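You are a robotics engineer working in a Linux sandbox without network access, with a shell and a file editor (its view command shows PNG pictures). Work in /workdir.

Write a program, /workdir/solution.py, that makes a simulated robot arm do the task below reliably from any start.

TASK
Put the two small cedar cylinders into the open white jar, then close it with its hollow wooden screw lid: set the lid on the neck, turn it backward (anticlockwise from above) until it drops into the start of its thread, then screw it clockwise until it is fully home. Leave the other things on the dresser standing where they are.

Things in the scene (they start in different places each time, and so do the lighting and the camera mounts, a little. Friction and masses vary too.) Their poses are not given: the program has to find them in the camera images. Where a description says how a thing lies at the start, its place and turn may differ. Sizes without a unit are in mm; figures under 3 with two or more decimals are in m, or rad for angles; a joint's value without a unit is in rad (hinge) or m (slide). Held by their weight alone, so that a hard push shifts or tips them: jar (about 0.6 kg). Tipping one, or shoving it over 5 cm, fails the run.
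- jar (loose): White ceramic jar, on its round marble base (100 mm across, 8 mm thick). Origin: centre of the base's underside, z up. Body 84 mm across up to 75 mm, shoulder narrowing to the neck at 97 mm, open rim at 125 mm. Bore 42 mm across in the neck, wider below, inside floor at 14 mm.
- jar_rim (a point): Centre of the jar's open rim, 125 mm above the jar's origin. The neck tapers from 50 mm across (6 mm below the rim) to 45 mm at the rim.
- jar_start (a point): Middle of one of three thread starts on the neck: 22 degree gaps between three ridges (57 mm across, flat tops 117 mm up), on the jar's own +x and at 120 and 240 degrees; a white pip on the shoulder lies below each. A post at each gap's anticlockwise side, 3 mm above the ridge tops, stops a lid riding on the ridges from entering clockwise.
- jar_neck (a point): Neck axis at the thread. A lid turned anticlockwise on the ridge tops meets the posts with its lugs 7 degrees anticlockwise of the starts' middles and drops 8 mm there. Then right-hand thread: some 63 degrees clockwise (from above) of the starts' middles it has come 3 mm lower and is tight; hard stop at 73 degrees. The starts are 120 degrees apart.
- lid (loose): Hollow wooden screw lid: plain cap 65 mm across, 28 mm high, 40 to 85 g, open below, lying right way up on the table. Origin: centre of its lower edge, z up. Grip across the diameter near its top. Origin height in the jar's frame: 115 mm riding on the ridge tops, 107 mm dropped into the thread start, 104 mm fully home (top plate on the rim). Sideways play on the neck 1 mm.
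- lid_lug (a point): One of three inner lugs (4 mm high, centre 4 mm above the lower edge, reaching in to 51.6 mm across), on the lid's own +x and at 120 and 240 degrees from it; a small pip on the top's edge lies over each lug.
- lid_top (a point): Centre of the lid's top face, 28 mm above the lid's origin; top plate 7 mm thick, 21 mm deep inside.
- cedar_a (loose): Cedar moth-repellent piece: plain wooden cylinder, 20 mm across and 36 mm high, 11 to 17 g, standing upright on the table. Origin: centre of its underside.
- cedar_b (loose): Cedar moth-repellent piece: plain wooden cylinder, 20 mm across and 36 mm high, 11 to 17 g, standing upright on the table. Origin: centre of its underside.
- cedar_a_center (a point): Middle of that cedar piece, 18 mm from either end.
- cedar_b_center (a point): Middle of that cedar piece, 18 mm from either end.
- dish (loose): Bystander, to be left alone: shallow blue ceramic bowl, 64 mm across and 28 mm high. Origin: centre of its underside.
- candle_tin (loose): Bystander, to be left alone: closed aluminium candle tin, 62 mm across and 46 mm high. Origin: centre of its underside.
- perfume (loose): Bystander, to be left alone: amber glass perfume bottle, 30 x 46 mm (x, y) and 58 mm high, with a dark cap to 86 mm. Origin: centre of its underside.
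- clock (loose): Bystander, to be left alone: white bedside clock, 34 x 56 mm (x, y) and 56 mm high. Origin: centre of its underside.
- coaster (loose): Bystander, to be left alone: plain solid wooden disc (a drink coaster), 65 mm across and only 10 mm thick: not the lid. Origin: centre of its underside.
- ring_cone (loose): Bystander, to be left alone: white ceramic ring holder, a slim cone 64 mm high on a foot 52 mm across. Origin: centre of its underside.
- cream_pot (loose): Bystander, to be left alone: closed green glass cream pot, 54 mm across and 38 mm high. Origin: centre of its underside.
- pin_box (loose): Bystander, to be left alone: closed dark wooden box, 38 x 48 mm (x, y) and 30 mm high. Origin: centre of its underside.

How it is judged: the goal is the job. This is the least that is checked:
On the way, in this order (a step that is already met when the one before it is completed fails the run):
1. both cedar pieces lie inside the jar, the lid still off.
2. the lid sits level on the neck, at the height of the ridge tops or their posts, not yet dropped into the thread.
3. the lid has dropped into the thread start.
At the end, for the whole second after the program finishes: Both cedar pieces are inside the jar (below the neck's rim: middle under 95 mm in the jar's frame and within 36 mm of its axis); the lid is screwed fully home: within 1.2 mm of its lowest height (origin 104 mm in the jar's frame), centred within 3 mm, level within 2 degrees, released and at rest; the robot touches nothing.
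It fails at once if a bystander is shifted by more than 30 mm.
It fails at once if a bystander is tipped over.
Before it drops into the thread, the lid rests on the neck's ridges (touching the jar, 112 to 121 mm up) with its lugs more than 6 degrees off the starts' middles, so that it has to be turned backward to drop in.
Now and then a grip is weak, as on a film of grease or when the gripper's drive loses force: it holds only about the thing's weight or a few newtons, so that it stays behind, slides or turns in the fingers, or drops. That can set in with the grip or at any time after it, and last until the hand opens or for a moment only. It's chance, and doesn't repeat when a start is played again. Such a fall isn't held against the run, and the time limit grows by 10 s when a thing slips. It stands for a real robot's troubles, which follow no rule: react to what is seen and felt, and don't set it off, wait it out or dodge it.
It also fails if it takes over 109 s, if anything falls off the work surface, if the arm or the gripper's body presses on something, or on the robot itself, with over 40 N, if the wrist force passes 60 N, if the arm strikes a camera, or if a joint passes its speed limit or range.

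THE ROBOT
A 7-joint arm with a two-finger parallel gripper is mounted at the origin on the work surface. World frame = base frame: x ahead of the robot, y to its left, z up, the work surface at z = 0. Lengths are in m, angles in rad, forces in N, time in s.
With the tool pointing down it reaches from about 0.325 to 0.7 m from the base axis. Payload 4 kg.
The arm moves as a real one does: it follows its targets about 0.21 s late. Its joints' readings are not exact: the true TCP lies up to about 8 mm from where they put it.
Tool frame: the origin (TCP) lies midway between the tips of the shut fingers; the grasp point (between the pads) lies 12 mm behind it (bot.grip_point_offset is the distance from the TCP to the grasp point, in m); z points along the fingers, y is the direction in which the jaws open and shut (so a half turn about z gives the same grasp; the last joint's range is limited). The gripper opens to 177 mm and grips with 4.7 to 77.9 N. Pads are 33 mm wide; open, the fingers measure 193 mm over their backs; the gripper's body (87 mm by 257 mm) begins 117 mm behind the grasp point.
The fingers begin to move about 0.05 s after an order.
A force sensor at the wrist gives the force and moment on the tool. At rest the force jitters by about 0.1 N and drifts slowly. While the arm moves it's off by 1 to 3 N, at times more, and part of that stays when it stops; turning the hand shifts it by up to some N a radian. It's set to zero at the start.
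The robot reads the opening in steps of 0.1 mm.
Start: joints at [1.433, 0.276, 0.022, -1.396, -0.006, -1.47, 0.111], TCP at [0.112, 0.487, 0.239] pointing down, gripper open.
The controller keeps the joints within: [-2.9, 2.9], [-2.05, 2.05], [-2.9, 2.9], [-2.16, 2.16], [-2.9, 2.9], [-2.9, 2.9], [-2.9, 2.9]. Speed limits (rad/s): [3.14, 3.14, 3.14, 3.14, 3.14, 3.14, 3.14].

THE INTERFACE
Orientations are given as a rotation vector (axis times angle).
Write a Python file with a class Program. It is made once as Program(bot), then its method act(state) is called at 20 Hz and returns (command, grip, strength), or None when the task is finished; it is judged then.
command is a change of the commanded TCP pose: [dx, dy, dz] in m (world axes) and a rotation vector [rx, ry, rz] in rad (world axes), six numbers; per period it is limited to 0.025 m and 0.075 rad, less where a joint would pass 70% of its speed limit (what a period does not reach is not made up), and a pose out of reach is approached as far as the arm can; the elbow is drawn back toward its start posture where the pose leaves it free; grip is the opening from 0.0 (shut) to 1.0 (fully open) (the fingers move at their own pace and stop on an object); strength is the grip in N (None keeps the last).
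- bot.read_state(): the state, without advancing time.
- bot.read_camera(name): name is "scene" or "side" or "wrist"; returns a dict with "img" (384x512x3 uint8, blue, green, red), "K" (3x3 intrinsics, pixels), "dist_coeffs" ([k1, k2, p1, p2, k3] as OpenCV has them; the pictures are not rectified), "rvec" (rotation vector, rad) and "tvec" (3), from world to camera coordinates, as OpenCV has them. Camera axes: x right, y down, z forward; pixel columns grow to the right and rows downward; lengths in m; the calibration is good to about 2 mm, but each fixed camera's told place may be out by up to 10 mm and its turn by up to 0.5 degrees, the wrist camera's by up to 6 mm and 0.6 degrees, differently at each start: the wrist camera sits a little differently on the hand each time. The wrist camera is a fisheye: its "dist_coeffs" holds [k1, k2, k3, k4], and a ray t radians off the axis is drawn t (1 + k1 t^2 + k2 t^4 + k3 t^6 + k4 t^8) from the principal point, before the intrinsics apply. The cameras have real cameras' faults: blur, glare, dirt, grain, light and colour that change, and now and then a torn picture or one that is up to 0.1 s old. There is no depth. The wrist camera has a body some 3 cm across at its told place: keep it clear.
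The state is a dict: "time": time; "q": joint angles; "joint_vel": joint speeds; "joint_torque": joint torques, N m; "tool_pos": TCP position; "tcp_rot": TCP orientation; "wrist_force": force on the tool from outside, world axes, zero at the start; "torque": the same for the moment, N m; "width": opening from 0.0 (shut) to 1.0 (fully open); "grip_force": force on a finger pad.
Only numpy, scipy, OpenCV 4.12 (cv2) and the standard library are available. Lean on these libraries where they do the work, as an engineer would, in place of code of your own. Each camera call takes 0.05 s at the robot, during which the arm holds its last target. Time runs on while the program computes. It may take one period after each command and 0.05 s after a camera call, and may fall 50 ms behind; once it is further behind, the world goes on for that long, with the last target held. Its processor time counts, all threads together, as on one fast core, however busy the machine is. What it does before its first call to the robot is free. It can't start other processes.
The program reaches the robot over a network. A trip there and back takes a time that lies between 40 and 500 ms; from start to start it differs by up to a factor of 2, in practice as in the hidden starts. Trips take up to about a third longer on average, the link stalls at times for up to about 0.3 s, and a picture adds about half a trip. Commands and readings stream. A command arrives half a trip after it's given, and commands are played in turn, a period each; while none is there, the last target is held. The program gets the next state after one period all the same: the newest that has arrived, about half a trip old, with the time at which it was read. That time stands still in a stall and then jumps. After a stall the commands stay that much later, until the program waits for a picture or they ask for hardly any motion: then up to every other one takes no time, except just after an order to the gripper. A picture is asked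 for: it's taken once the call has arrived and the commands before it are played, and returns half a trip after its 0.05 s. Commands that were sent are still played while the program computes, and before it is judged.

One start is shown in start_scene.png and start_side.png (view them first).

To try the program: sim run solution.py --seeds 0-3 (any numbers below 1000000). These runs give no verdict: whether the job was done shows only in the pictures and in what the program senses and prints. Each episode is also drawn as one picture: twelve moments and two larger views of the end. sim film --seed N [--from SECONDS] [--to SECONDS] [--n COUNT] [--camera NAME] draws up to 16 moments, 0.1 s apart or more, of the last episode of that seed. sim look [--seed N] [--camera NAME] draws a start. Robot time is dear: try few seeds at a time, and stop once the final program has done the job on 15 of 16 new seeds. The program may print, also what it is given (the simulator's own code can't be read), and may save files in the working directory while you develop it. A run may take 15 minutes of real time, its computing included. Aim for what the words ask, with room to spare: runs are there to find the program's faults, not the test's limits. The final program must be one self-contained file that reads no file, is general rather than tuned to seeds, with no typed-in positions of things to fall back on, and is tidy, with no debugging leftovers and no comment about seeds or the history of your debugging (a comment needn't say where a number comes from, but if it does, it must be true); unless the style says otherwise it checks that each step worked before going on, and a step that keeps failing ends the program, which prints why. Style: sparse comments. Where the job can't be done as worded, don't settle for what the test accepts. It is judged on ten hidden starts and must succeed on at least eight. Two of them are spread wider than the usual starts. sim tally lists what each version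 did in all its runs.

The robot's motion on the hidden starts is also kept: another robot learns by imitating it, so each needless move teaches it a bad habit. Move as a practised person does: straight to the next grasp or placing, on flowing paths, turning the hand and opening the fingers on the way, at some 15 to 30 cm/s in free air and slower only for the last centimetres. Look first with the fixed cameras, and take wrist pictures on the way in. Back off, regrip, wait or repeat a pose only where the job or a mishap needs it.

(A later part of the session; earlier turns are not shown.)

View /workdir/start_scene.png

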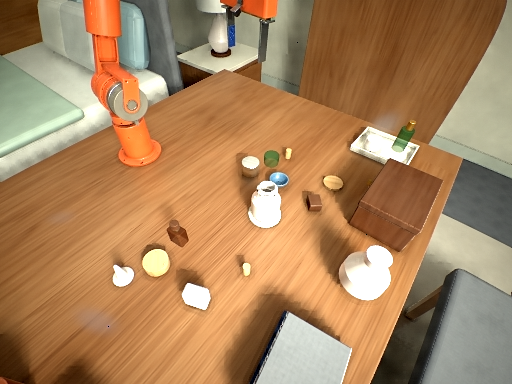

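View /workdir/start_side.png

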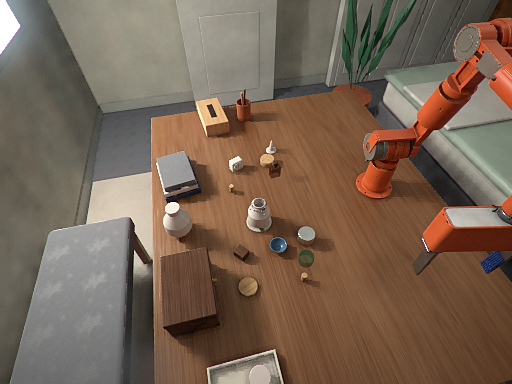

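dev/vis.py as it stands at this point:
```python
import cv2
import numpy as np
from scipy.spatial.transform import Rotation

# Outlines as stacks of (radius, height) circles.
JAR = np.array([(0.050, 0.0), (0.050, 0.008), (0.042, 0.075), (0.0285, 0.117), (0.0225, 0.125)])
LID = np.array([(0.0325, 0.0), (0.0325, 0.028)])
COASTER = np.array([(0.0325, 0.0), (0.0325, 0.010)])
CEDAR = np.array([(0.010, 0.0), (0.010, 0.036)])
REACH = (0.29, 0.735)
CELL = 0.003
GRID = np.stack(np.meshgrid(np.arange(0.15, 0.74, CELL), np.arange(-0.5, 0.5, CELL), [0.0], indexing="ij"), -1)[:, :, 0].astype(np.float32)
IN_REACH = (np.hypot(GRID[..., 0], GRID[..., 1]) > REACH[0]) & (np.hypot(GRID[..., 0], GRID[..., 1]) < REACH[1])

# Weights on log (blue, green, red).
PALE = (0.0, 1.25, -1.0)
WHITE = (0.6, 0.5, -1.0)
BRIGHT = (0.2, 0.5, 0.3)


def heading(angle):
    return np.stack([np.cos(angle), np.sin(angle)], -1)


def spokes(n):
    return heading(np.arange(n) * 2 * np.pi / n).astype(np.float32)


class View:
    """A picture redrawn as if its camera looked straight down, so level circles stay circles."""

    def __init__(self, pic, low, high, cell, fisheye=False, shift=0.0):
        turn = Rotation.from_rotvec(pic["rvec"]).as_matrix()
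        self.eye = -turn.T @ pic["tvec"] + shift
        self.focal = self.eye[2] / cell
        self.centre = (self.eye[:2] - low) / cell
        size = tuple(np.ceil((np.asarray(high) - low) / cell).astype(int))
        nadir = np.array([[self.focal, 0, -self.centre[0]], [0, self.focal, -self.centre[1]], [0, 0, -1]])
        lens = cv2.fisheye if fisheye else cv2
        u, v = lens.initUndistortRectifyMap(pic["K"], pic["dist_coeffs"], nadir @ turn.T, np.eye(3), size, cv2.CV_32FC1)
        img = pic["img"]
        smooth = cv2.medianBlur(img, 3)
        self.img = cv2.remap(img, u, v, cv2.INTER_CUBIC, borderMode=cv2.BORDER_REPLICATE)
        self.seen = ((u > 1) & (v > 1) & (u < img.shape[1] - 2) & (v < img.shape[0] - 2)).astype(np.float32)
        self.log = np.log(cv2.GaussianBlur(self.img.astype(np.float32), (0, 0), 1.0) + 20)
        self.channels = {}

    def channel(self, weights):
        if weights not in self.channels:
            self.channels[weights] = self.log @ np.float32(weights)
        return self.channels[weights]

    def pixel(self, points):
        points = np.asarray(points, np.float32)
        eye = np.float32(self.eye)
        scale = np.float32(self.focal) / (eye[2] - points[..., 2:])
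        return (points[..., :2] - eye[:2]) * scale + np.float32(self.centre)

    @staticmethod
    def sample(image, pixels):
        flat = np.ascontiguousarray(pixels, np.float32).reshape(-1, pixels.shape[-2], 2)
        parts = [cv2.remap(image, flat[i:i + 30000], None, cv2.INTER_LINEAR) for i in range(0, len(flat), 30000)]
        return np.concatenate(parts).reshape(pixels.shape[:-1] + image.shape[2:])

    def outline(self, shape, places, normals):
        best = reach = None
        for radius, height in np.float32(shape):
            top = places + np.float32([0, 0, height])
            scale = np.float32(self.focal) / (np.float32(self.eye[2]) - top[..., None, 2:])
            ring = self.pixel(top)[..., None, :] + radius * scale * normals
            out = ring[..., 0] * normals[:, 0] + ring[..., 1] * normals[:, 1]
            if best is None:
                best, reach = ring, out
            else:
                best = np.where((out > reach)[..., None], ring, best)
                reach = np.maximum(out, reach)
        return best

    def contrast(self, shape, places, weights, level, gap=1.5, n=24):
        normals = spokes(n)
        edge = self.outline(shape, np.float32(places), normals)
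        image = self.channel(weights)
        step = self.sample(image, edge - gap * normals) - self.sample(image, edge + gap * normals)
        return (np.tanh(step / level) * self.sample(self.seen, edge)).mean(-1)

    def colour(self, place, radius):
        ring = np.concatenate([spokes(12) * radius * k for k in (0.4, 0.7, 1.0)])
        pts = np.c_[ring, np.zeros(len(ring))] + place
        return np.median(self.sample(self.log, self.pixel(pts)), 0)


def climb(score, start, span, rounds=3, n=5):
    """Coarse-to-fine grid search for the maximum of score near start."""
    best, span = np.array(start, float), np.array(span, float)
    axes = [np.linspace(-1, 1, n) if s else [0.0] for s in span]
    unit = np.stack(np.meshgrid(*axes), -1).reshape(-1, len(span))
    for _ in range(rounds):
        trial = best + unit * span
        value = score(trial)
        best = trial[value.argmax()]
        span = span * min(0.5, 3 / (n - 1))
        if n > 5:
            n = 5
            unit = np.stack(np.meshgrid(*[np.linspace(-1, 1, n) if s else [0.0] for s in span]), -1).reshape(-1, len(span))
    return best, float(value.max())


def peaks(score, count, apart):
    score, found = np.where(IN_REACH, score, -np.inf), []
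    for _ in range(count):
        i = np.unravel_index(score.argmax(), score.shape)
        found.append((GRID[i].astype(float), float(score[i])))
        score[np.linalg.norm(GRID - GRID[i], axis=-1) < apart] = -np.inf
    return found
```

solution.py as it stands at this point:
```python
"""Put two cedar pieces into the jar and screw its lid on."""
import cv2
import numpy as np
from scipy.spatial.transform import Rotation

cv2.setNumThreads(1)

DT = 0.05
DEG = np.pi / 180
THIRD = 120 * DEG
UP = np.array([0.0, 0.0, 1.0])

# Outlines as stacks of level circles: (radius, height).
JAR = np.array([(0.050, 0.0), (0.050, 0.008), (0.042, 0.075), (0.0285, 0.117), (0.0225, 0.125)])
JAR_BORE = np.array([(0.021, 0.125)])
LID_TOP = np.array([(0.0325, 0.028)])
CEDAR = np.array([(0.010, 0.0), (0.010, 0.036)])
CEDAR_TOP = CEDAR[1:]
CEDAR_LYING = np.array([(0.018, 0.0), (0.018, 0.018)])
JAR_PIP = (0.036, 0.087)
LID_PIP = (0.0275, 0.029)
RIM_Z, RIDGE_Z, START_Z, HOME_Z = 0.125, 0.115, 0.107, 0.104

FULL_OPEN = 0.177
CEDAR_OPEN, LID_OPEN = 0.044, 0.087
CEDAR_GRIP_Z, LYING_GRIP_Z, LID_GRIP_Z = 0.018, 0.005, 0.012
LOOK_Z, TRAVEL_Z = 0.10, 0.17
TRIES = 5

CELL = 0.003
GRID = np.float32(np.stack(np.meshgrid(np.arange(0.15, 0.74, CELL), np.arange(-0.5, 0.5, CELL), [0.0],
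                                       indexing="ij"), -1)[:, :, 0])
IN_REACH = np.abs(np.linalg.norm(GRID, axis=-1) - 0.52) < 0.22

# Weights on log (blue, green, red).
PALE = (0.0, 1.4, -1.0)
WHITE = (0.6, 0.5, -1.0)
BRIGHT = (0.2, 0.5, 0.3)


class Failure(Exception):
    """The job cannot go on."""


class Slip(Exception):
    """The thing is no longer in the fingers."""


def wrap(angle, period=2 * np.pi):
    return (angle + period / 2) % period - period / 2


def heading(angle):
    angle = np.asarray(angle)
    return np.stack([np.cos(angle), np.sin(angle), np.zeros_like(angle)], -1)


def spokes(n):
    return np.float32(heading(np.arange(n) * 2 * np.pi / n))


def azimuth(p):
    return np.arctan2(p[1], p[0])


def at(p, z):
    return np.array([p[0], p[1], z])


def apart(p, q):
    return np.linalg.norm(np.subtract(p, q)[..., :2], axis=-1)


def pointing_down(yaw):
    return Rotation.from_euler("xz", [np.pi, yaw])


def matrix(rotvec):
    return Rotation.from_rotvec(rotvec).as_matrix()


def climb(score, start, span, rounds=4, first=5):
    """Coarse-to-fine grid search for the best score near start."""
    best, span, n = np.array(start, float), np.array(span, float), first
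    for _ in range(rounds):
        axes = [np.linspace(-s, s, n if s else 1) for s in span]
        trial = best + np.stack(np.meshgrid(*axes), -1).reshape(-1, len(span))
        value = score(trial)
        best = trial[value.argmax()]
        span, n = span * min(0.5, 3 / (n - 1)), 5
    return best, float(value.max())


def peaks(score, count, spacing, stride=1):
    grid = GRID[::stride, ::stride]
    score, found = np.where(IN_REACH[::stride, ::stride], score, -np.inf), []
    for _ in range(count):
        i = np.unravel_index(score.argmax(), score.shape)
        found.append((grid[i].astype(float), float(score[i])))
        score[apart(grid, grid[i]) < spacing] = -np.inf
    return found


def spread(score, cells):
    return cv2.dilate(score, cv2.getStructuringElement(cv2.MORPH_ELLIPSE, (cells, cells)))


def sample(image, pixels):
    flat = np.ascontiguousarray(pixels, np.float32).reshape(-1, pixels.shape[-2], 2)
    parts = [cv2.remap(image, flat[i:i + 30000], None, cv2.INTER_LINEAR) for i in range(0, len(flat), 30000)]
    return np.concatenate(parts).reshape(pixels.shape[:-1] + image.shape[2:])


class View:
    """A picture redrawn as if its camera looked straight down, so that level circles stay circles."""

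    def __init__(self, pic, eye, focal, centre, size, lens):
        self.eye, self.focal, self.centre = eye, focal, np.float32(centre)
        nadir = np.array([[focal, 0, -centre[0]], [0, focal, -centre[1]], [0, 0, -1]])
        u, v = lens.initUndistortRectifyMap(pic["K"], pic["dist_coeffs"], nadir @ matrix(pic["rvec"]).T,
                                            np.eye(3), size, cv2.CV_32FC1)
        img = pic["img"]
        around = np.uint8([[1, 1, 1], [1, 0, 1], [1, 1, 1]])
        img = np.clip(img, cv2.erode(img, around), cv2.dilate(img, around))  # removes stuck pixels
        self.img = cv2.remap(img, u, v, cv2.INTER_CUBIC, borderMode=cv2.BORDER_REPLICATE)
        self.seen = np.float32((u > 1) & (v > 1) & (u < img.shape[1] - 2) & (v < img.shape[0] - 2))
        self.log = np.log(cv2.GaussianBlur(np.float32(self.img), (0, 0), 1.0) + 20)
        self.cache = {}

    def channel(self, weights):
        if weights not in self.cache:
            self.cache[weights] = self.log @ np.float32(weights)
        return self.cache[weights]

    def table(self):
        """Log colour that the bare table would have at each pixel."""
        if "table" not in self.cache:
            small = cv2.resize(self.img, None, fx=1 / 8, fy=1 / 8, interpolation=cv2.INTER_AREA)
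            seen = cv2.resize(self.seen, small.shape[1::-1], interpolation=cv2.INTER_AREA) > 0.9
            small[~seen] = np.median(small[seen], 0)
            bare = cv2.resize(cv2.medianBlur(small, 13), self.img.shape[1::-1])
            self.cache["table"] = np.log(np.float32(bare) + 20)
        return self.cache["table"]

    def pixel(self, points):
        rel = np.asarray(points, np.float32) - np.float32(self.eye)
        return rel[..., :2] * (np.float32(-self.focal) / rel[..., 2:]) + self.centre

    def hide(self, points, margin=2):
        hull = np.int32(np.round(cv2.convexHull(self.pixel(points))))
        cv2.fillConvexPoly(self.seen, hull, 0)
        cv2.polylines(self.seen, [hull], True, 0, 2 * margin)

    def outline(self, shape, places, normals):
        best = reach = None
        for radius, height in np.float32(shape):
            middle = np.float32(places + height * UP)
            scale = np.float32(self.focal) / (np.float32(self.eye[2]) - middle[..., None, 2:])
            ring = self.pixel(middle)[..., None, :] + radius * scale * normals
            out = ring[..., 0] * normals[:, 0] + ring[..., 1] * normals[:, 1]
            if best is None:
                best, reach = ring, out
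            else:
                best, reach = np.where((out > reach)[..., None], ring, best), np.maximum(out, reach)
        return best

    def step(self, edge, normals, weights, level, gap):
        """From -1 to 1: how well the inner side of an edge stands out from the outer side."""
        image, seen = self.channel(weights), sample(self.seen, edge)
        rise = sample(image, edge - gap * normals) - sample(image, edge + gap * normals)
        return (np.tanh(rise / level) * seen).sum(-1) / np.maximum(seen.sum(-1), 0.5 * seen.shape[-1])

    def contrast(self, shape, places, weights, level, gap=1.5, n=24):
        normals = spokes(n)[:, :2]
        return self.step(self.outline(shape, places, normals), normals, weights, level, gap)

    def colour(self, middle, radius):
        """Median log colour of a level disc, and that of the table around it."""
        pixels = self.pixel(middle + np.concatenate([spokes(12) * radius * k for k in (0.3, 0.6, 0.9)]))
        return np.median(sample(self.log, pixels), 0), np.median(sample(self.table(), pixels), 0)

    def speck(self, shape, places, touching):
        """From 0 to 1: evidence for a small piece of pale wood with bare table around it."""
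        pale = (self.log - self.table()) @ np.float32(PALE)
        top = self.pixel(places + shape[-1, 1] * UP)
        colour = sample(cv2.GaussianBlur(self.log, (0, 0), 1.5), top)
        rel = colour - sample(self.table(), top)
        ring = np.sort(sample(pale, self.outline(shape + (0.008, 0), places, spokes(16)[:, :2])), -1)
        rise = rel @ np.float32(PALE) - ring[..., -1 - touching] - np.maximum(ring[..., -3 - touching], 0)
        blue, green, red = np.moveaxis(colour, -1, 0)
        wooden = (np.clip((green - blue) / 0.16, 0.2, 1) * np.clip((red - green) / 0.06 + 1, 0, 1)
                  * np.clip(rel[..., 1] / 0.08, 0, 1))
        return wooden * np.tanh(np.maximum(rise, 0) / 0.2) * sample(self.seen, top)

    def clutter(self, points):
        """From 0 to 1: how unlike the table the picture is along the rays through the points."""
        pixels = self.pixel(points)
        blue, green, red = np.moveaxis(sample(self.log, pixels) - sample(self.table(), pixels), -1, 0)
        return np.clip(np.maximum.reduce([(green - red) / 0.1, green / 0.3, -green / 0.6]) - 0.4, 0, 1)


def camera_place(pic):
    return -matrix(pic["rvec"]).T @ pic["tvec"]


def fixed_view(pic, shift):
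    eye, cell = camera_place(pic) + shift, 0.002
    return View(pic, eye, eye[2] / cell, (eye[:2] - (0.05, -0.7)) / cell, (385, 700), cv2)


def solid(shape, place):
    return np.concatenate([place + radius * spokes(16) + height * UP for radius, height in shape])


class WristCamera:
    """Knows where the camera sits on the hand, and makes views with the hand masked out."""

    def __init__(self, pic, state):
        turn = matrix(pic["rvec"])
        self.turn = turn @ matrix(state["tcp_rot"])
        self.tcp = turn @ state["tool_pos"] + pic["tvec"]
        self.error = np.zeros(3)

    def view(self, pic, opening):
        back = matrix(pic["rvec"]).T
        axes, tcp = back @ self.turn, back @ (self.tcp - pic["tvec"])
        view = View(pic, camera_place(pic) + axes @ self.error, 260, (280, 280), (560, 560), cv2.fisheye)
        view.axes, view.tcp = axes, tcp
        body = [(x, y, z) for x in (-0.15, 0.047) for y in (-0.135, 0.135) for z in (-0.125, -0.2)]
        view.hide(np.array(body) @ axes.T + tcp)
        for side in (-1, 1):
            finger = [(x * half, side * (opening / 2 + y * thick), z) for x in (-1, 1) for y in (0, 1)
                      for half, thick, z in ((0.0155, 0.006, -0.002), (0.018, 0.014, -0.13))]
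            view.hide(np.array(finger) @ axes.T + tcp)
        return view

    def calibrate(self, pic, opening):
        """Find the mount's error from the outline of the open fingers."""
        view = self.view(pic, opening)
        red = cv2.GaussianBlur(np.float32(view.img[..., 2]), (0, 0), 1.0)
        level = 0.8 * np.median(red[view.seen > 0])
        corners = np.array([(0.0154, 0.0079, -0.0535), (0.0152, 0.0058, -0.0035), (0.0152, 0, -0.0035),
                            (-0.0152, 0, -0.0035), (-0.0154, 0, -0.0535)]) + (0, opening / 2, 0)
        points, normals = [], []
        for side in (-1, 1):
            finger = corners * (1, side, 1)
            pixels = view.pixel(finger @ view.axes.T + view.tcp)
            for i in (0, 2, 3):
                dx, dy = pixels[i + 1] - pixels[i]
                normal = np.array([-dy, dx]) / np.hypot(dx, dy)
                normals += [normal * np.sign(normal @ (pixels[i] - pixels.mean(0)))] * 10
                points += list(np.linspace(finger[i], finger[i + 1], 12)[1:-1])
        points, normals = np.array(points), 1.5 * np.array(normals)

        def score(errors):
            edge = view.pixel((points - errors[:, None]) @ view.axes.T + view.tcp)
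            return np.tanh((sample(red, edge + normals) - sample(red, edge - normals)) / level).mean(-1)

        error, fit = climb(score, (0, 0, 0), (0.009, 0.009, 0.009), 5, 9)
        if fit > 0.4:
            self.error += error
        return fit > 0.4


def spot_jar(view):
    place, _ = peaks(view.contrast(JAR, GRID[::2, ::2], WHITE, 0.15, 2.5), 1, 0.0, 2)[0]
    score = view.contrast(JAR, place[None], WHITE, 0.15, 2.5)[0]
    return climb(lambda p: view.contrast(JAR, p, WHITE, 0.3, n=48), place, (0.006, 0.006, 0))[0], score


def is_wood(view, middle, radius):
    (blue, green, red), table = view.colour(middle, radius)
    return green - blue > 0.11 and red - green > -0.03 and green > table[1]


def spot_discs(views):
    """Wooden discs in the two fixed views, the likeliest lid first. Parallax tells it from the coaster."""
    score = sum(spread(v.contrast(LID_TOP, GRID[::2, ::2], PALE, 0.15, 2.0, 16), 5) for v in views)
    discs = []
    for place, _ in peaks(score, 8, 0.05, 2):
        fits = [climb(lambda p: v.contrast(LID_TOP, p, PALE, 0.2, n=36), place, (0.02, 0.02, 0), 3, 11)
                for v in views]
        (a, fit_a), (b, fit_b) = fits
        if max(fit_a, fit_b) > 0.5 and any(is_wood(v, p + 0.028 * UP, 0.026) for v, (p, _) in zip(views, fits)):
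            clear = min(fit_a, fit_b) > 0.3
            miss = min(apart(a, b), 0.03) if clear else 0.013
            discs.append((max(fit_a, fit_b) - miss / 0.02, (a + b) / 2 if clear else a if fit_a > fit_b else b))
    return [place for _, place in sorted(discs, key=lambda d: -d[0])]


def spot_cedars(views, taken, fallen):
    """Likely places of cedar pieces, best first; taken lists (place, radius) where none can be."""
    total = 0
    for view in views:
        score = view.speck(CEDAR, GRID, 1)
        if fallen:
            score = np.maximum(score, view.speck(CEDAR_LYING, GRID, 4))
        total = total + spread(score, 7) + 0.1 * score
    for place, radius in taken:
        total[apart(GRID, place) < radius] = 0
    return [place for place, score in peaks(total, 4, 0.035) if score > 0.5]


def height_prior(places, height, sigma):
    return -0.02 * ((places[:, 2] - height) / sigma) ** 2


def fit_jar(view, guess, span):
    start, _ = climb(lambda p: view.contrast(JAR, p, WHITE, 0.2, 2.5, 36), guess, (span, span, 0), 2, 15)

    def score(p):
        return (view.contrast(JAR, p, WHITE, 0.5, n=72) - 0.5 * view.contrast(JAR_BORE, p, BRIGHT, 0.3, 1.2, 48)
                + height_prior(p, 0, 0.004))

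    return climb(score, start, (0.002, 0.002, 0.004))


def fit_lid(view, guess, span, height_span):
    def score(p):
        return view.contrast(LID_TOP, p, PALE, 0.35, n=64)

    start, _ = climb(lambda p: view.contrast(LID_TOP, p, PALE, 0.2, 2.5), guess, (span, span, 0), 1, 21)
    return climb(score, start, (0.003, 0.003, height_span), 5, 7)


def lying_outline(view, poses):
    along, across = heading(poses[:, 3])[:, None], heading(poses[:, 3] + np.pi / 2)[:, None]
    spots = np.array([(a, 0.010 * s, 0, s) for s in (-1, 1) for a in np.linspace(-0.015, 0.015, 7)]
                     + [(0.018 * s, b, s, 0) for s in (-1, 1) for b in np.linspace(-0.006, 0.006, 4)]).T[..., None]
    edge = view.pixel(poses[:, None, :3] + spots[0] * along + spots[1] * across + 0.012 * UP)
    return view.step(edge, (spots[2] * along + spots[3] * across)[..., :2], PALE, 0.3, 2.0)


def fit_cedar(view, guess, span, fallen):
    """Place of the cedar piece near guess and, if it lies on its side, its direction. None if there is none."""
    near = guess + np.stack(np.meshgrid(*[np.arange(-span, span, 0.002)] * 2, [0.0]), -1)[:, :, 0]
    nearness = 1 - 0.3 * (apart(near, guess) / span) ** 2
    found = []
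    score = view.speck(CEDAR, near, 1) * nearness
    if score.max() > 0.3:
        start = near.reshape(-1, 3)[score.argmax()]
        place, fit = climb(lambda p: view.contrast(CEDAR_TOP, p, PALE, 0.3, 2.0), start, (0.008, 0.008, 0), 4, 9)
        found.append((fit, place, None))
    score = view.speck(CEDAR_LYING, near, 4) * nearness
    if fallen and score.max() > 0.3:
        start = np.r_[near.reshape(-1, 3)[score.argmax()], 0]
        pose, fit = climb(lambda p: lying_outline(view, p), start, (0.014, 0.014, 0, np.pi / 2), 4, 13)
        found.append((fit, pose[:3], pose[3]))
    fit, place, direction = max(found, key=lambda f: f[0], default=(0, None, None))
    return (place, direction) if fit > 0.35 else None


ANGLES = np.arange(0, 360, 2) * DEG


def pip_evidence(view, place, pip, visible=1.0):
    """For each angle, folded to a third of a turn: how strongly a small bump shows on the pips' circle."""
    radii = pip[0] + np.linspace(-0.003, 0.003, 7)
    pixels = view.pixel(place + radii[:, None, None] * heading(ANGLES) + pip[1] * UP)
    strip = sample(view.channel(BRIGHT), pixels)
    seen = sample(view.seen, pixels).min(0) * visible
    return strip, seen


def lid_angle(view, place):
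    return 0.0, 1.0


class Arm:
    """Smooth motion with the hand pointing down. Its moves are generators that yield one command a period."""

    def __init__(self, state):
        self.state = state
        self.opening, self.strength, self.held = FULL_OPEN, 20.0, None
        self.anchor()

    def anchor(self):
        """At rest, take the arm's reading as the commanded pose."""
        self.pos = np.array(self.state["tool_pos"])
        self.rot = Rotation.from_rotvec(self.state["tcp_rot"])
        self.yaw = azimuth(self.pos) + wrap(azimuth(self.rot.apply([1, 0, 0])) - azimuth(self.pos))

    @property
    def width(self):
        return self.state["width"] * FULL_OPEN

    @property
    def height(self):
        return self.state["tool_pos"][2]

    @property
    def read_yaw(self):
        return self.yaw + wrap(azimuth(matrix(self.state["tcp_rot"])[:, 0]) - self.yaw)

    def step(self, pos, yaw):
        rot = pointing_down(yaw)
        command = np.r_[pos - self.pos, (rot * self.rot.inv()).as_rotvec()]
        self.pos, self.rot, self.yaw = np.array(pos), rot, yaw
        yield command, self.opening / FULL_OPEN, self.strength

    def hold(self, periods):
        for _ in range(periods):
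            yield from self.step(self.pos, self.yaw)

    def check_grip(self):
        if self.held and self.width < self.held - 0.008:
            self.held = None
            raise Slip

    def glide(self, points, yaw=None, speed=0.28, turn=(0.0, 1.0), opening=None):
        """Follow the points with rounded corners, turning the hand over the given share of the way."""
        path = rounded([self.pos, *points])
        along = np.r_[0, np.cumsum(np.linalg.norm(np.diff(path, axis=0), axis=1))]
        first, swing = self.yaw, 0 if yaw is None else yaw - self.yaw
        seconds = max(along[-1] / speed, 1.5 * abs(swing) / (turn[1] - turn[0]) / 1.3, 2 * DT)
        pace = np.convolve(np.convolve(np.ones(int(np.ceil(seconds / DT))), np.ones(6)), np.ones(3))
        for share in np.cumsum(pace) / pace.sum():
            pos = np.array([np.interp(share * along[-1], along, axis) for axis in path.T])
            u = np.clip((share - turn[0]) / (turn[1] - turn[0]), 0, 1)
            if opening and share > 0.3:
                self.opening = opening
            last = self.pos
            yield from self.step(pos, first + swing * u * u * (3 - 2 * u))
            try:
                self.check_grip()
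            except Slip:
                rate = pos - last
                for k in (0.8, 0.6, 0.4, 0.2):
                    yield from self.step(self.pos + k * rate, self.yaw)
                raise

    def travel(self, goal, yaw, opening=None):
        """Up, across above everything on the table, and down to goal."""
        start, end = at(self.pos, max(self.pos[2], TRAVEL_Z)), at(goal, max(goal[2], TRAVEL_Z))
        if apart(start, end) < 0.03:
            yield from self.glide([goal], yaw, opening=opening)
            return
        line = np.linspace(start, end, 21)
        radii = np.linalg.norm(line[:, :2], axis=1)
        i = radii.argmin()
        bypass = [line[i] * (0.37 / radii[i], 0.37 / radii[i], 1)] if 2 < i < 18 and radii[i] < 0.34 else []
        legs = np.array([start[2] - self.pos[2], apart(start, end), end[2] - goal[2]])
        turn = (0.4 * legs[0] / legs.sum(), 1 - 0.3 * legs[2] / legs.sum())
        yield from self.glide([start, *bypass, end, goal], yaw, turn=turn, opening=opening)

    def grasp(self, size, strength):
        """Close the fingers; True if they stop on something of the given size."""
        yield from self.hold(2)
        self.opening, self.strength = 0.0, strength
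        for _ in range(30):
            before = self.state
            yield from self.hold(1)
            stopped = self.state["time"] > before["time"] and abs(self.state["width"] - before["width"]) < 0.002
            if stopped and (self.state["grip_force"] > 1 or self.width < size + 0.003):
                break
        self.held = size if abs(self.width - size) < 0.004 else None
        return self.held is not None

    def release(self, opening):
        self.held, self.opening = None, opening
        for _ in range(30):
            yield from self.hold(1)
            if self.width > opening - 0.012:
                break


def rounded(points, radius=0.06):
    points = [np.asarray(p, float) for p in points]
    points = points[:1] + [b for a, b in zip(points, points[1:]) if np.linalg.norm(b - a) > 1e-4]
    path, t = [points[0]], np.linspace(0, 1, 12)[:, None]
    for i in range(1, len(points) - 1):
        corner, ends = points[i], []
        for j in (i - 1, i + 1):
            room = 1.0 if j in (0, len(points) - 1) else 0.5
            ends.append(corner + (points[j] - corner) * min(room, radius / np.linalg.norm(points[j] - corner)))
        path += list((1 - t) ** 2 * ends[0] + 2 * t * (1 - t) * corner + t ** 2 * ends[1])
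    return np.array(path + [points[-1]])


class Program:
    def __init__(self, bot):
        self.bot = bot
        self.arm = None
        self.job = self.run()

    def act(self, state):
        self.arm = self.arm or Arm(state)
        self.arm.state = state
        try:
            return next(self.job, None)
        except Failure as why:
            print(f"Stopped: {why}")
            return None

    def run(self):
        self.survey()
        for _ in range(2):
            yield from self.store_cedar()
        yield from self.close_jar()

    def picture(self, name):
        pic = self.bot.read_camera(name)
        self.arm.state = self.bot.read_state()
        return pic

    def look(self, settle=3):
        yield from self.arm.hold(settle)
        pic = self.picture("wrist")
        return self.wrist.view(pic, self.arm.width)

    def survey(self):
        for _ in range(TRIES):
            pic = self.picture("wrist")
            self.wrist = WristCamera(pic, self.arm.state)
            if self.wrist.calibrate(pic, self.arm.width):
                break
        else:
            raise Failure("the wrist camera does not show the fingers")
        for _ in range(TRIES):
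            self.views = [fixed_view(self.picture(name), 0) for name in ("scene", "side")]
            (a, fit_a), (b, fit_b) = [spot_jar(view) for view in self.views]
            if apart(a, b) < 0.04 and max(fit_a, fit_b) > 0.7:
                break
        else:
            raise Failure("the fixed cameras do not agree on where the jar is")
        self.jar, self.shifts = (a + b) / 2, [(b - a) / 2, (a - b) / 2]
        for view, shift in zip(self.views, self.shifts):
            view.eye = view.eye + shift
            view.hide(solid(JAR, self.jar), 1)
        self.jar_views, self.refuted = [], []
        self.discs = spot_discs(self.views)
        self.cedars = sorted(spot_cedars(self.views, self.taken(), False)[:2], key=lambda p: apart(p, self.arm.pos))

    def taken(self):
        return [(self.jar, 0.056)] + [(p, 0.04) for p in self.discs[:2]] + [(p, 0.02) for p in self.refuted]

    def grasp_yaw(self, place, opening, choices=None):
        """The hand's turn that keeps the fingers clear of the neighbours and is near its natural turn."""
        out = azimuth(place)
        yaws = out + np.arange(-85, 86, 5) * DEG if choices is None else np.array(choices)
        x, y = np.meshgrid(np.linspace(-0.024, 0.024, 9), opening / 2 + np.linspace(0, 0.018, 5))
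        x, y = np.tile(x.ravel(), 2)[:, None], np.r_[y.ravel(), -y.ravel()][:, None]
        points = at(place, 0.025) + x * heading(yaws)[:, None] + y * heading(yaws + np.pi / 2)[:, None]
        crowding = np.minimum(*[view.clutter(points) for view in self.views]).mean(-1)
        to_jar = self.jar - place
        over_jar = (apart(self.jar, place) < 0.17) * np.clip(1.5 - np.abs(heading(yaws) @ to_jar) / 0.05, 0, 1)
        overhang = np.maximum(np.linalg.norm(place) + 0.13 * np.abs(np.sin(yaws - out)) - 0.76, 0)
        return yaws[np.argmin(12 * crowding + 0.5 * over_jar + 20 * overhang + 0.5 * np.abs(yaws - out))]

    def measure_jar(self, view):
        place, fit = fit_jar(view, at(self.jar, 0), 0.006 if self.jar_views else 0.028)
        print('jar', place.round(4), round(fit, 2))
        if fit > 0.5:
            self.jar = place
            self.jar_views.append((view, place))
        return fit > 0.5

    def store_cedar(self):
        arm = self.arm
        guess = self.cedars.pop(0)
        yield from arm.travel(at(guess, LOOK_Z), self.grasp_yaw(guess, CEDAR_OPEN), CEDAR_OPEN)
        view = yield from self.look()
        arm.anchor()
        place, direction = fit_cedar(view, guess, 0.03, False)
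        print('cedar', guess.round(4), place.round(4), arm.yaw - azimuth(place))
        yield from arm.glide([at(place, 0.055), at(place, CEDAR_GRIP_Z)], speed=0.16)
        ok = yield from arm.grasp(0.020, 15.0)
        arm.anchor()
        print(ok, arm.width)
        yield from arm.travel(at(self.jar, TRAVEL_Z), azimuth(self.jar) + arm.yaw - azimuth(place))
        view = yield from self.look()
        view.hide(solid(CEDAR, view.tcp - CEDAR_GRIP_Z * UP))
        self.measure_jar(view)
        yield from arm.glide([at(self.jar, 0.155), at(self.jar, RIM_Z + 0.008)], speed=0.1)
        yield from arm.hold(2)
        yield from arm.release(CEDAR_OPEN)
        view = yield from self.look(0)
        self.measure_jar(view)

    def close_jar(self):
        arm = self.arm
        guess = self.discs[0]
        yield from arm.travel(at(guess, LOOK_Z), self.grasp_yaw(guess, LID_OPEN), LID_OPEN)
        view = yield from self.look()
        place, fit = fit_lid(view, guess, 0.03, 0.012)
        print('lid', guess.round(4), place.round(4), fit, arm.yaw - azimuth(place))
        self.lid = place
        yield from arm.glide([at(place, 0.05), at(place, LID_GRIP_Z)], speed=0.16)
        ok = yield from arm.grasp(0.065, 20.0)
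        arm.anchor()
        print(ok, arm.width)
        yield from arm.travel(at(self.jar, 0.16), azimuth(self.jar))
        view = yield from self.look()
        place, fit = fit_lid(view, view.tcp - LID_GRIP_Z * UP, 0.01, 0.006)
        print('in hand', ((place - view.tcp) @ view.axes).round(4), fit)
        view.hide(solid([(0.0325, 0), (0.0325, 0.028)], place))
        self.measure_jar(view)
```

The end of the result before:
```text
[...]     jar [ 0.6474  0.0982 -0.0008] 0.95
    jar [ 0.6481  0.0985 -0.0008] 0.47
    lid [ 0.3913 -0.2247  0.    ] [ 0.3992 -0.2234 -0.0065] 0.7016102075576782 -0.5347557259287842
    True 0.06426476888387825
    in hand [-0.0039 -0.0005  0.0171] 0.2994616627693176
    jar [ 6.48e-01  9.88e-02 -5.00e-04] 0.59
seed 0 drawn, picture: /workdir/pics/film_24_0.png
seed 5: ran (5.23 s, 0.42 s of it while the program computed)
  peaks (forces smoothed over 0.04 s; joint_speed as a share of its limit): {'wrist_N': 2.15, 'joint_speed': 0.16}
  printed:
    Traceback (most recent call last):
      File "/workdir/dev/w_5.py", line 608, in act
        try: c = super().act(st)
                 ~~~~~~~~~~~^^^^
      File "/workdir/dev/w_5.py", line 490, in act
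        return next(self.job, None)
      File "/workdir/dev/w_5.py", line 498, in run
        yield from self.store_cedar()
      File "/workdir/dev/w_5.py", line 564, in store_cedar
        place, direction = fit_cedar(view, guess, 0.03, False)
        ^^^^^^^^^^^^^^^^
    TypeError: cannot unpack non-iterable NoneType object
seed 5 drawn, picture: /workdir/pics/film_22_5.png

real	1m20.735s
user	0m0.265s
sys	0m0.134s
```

```bash
cd /workdir; cat > dev/lib.py <<'E'
import sys;sys.path.insert(0,'/workdir')
from solution import *
import pickle,glob,time
np.set_printoptions(precision=4,suppress=True,linewidth=200)
def load(tag):
    r=pickle.load(open(f'/workdir/dev/runs/r{tag}.pkl','rb'))
    W=[(p,s) for n,p,s in r['pics'] if n=='wrist']
    w=WristCamera(*W[0]);w.calibrate(W[0][0],W[0][1]['width']*FULL_OPEN)
    r['views']=[]
    for p,s in W[1:]:
        v=w.view(p,s['width']*FULL_OPEN);v.state=s;r['views'].append(v)
    r['w']=w
    return r
def crop(v,pt,half=60,z=3,mask=True,marks=()):
    im=v.img.copy()
    c=np.int32(v.pixel(pt));o=c-half
    im=cv2.resize(im[o[1]:o[1]+2*half,o[0]:o[0]+2*half],None,fx=z,fy=z,interpolation=cv2.INTER_CUBIC)
    if mask:
        m=cv2.resize(v.seen[o[1]:o[1]+2*half,o[0]:o[0]+2*half],None,fx=z,fy=z,interpolation=0)
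        cv2.drawContours(im,cv2.findContours(np.uint8(m<.5),0,1)[0],-1,(0,255,0),1)
    for q in marks: cv2.circle(im,tuple(np.int32((v.pixel(q)-o+.5)*z).tolist()),1,(255,0,0),-1)
    return im[::-1]
def sheet(T,n,f='/workdir/dev/o.png'):
    T=list(T)+[np.zeros_like(T[0])]*(-len(T)%n)
    cv2.imwrite(f,np.vstack([np.hstack(T[i:i+n]) for i in range(0,len(T),n)]))
E
cat > dev/h.py <<'E'
from lib import *
T=[]
for t in sys.argv[1:]:
    r=load(t)
    T+=[crop(v,v.tcp-0.04*UP,60,3) for v in r['views']]
sheet(T,4)
E
python3 dev/h.py 15 0 5
```

View /workdir/dev/o.png

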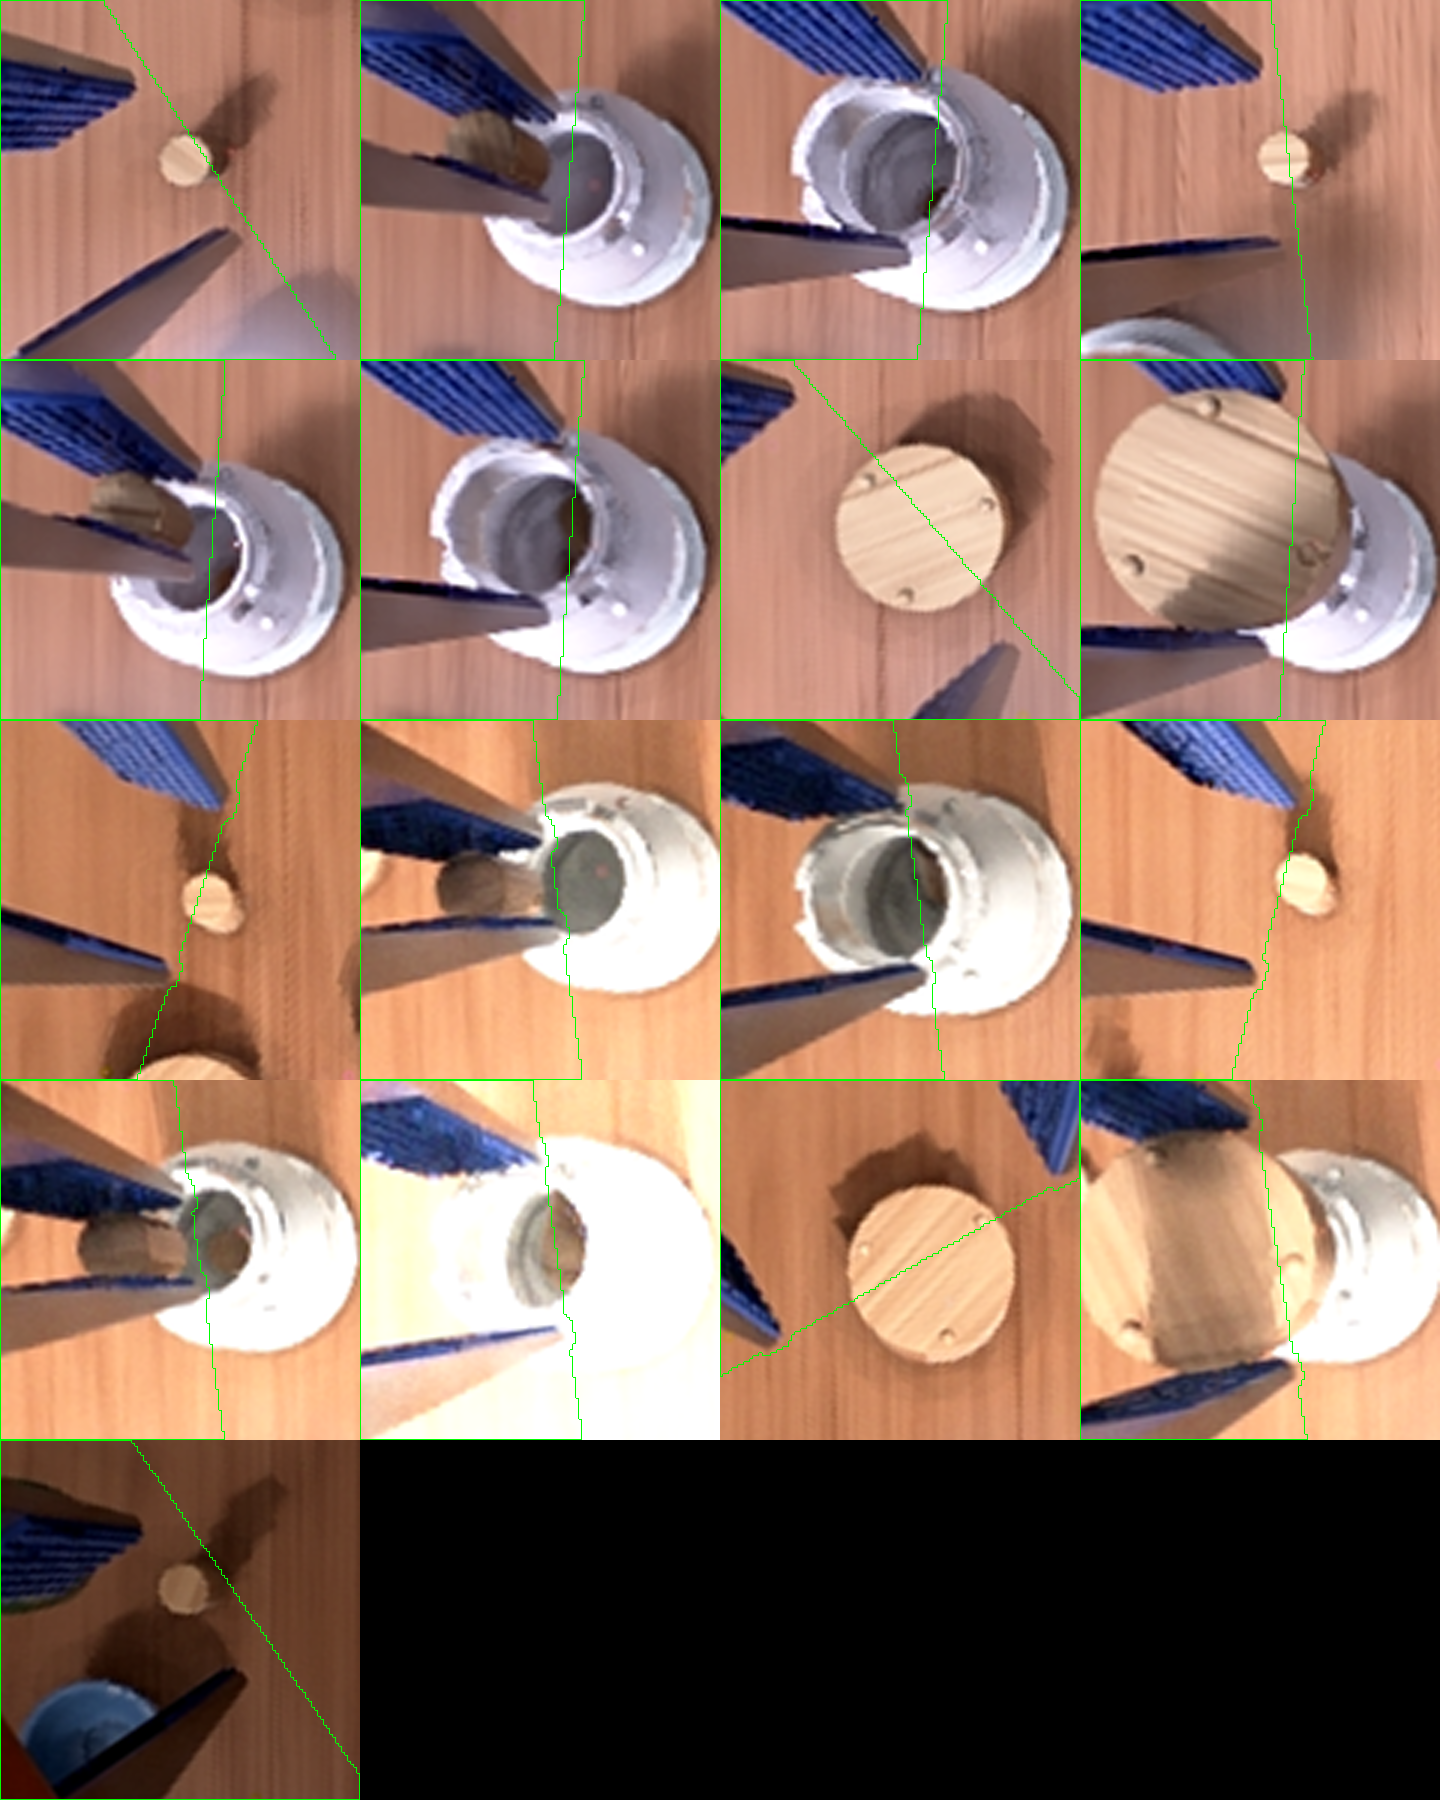

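```bash
cd /workdir; sed -i 's/body = \[(x, y, z) for x in (-0.15, 0.047) for y in (-0.135, 0.135) for z in (-0.125, -0.2)\]/body = [(x, y, -0.128) for x in (-0.2, 0.018) for y in (-0.2, 0.2)]/' solution.py
cat > dev/i.py <<'E'
from lib import *
T=[];S=[]
acc={}
for t in ('15','0'):
    r=load(t);V=r['views']
    for k in (1,2,4,5,7):
        v=V[k]
        if k in(1,4): v.hide(solid(CEDAR,v.tcp-CEDAR_GRIP_Z*UP))
        if k==7:
            place,fit=fit_lid(v,v.tcp-LID_GRIP_Z*UP,.01,.006);print('hand',(place-v.tcp)@v.axes,fit)
            v.hide(solid([(0.0325, 0), (0.0325, 0.028)], place))
        p,f=fit_jar(v,at(r['jar'],0),.006);print(t,k,p,f,v.tcp)
        T.append(crop(v,p+.08*UP,50,3,marks=solid(JAR[[1,3,4]],p)))
        s=np.linspace(0,1,30)[:,None,None]
        P=p+(0.042-0.017*s)*heading(ANGLES)+(0.075+.022*s+0.001)*UP
        P2=p+(0.027)*heading(ANGLES)+(0.097+.024*s)*UP
        px=v.pixel(np.vstack([P,P2]))
        S.append(cv2.resize(np.uint8(sample(v.img,px)*(0.5+.5*sample(v.seen,px))[...,None])[::-1],None,fx=4,fy=2))
    print('lid',fit_lid(V[6],at(V[6].tcp,0),.03,.012))
sheet(T,5);sheet(S,2,'/workdir/dev/o2.png')
E
python3 dev/i.py
```

View /workdir/dev/o.png

View /workdir/dev/o2.png

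```text
15 1 [ 0.5304 -0.0345 -0.0025] 0.9432613253593445 [ 0.5286 -0.0354  0.1691]
15 2 [ 0.5316 -0.0347 -0.0023] 0.8589529204368591 [ 0.5303 -0.0356  0.1306]
15 4 [ 0.5306 -0.0342 -0.0018] 0.9547210168838501 [ 0.5341 -0.0299  0.1688]
15 5 [ 0.5311 -0.0351 -0.0035] 0.8709794807434083 [ 0.5308 -0.0348  0.1322]
hand [ 0.0001 -0.0011  0.0187] 0.36782306432724
15 7 [ 0.5306 -0.0345 -0.0003] 0.6291090416908264 [ 0.5274 -0.033   0.1619]
lid (array([ 0.4358,  0.3763, -0.0025]), 0.7136245965957642)
0 1 [ 0.6476  0.0984 -0.0015] 0.9355715560913086 [0.6424 0.0923 0.169 ]
0 2 [ 0.6482  0.0986 -0.0027] 0.7799832749366761 [0.6472 0.0984 0.1328]
0 4 [ 0.6475  0.0982 -0.0015] 0.9483428645133972 [0.6468 0.0918 0.1698]
0 5 [ 0.6476  0.0992 -0.0008] 0.3298408699035644 [0.6469 0.0965 0.1325]
hand [-0.0042 -0.0002  0.0176] 0.36437976360321045
0 7 [ 0.6488  0.0989 -0.0025] 0.5863540768623352 [0.644  0.0964 0.1612]
lid (array([ 0.3986, -0.2241,  0.0036]), 0.7236568331718445)
```

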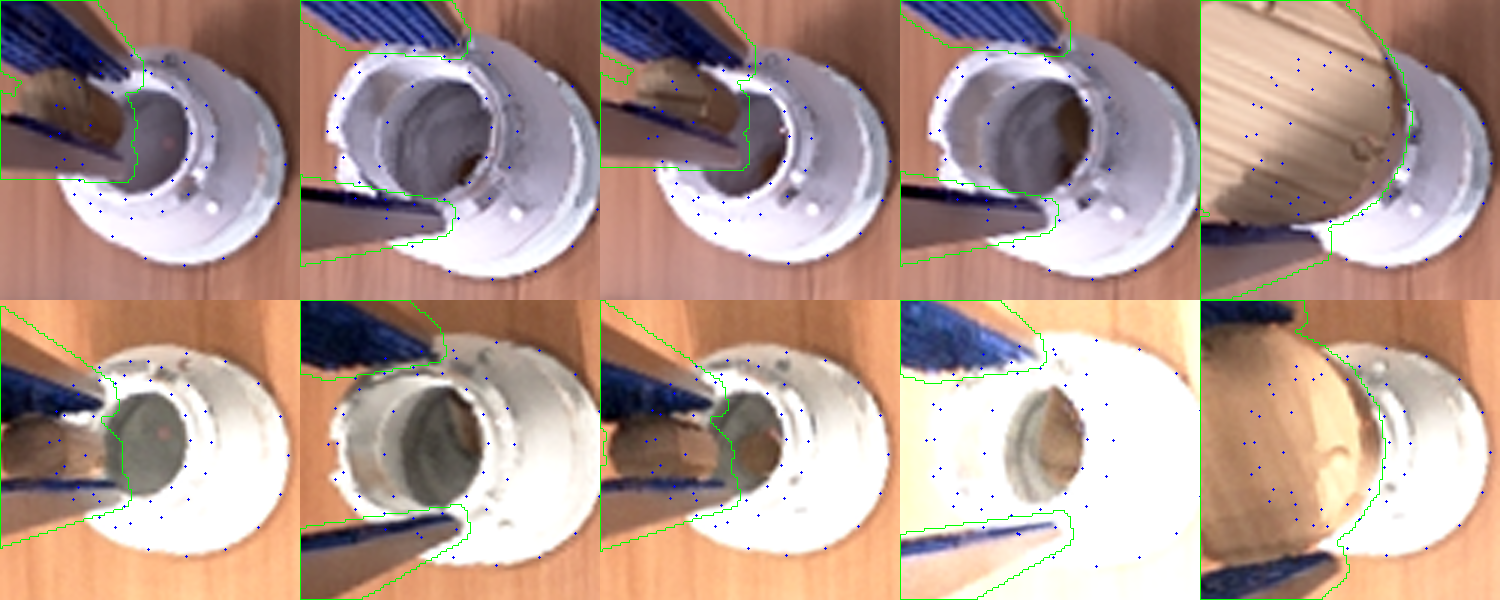

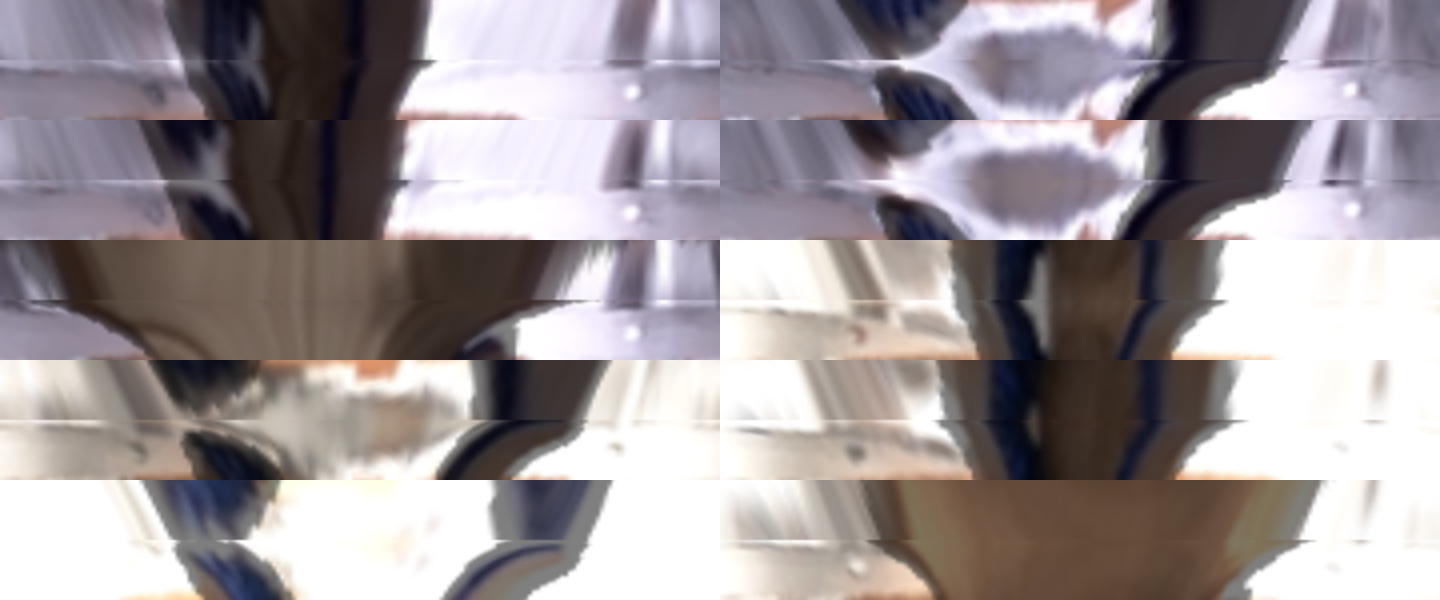

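```bash
cd /workdir; python3 - <<'E'
s=open('solution.py').read()
s=s.replace("JAR_PIP = (0.036, 0.087)\nLID_PIP = (0.0275, 0.029)\n","")
s=s.replace("LID_TOP = np.array([(0.0325, 0.028)])","LID = np.array([(0.0325, 0.0), (0.0325, 0.028)])\nLID_TOP = LID[1:]")
s=s.replace("from scipy.spatial.transform","from scipy import ndimage\nfrom scipy.spatial.transform")
s=s.replace('''    def colour(self, middle''','''    def edginess(self, shape, places, gap=1.2, n=64):
        """From 0 to 1: how sharply the colour changes across the outline, whichever way."""
        normals = spokes(n)[:, :2]
        edge = self.outline(shape, places, normals)
        change = (sample(self.log, edge - gap * normals) - sample(self.log, edge + gap * normals)) @ HUES.T
        return np.tanh(np.linalg.norm(change, axis=-1) / 0.4).mean(-1)

    def colour(self, middle''')
s=s.replace("BRIGHT = (0.2, 0.5, 0.3)\n","BRIGHT = (0.2, 0.5, 0.3)\nHUES = np.float32([(0, 3, -3), (-1, 1, 0), (0.15, 0.35, 0.2)])\n")
a=s.index('def fit_lid');b=s.index('def lying_outline')
s=s[:a]+'''def fit_lid(view, guess, span, sigma):
    def rough(p):
        return view.edginess(LID_TOP, p, 2.0, 24) + 0.5 * view.contrast(LID_TOP, p, PALE, 0.2, 2.5)

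    def fine(p):
        return view.edginess(LID_TOP, p) + 0.3 * view.edginess(LID, p) + height_prior(p, guess[2], sigma)

    start, _ = climb(rough, guess, (span, span, 0), 1, 21)
    return climb(fine, start, (0.003, 0.003, sigma), 5, 7)


'''+s[b:]
a=s.index('ANGLES =');b=s.index('class Arm')
s=s[:a]+'''def unroll(view, place, rings):
    """Brightness along circles about an upright axis, less its running median; and where it is in sight."""
    rings = np.array(rings)[:, :, None, None]
    pixels = view.pixel(place + rings[:, 0] * heading(ANGLES) + rings[:, 1] * UP)
    strip = sample(view.channel(BRIGHT), pixels)
    return strip - ndimage.median_filter(strip, (1, 17), mode="wrap"), sample(view.seen, pixels).min(0)


def blur(values, degrees):
    return ndimage.gaussian_filter1d(values, degrees * DEG / ANGLES[1], mode="wrap")


def best_angle(score):
    """Angle of the peak of a score over a third of a turn, and its lead over the best rival."""
    i = score.argmax()
    rivals = np.abs(wrap(ANGLES[:len(score)] - ANGLES[i], THIRD)) > 16 * DEG
    return ANGLES[i], score[i] - score[rivals].max()


def lid_angle(view, place):
    """Direction of the lugs, from the three pips on the lid."""
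    bumps, _ = unroll(view, place, [(r, 0.029) for r in np.linspace(0.025, 0.0295, 5)])
    bumps = np.sqrt(blur((bumps ** 2).mean(0), 3.5))
    return best_angle(np.log(bumps + 0.01).reshape(3, -1).mean(0))


def start_evidence(view, place):
    """Over a third of a turn: the signs of a thread start, from the pips on the shoulder and the gaps above."""
    bumps, seen = unroll(view, place, np.linspace((0.036, 0.084), (0.031, 0.090), 5))
    facing = np.cos(ANGLES - azimuth(view.eye - place)) > -0.1
    seen = ndimage.minimum_filter1d(seen, 5, mode="wrap") * facing
    bumps = np.sqrt(blur((bumps ** 2).mean(0) * seen, 3))
    usual = np.median(bumps[seen > 0.5]) if seen.max() > 0.5 else 0
    return (np.tanh((bumps - usual) / (4 * usual + 0.02)) * seen).reshape(3, -1).sum(0)


'''+s[b:]
s=s.replace("IN_REACH =","ANGLES = np.arange(0, 360, 2) * DEG\nIN_REACH =")
open('solution.py','w').write(s)
E
cat > dev/i.py <<'E'
from lib import *
T=[]
for t in sys.argv[1:]:
    r=load(t);V=r['views'];E=0
    for k in (1,2,4,5,7):
        v=V[k]
        if k in(1,4): v.hide(solid(CEDAR,v.tcp-CEDAR_GRIP_Z*UP))
        if k==7:
            place,fit=fit_lid(v,v.tcp-LID_GRIP_Z*UP,.01,.004);a,m=lid_angle(v,place)
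            print('hand',(place-v.tcp)@v.axes,fit,wrap(a-azimuth(v.axes[:,0]),THIRD)/DEG,m)
            T.append(crop(v,place+.028*UP,55,3,False,list(solid(LID_TOP,place))+[place+.028*UP+.0275*heading(a+i*THIRD) for i in range(3)]))
            v.hide(solid(LID, place))
        p,f=fit_jar(v,at(r['jar'],0),.006);e=start_evidence(v,p);E=E+e
        a,m=best_angle(e);print(t,k,round(a/DEG),round(m,2))
    a,m=best_angle(E);print('total',a/DEG,m)
    v=V[6];place,fit=fit_lid(v,at(v.tcp,0),.03,.004);a,m=lid_angle(v,place)
    print('lid',place,fit,wrap(a-azimuth(v.axes[:,0]),THIRD)/DEG,m,fit_lid(v,at(v.tcp,-.018),.03,.004))
    T.append(crop(v,place+.028*UP,55,3,False,list(solid(LID_TOP,place))+[place+.028*UP+.0275*heading(a+i*THIRD) for i in range(3)]))
sheet(T,4)
E
python3 dev/i.py 15 0
```

View /workdir/dev/o.png

```text
15 1 68 0.62
15 2 68 0.11
15 4 74 0.81
15 5 68 0.58
hand [ 0.0014 -0.0005  0.0154] 0.8074645776218837 -23.96447134904233 1.0770615
15 7 74 0.49
total 68.0 2.1463153
lid [ 0.4353  0.3762 -0.0023] 0.9577560260560778 -22.348334725282328 1.4303293 (array([ 0.433 ,  0.3754, -0.0117]), 0.8846789598464966)
0 1 68 0.63
0 2 68 1.71
0 4 70 1.55
0 5 80 0.04
hand [-0.003   0.0001  0.0144] 0.8727950750456915 -19.04747029909452 1.0789857
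0 7 68 1.09
total 68.0 5.1180096
lid [ 0.3985 -0.2229  0.0013] 1.0091567039489746 -13.757198431169234 0.5658157 (array([ 0.3976, -0.2185, -0.0116]), 0.8604117822647095)
```

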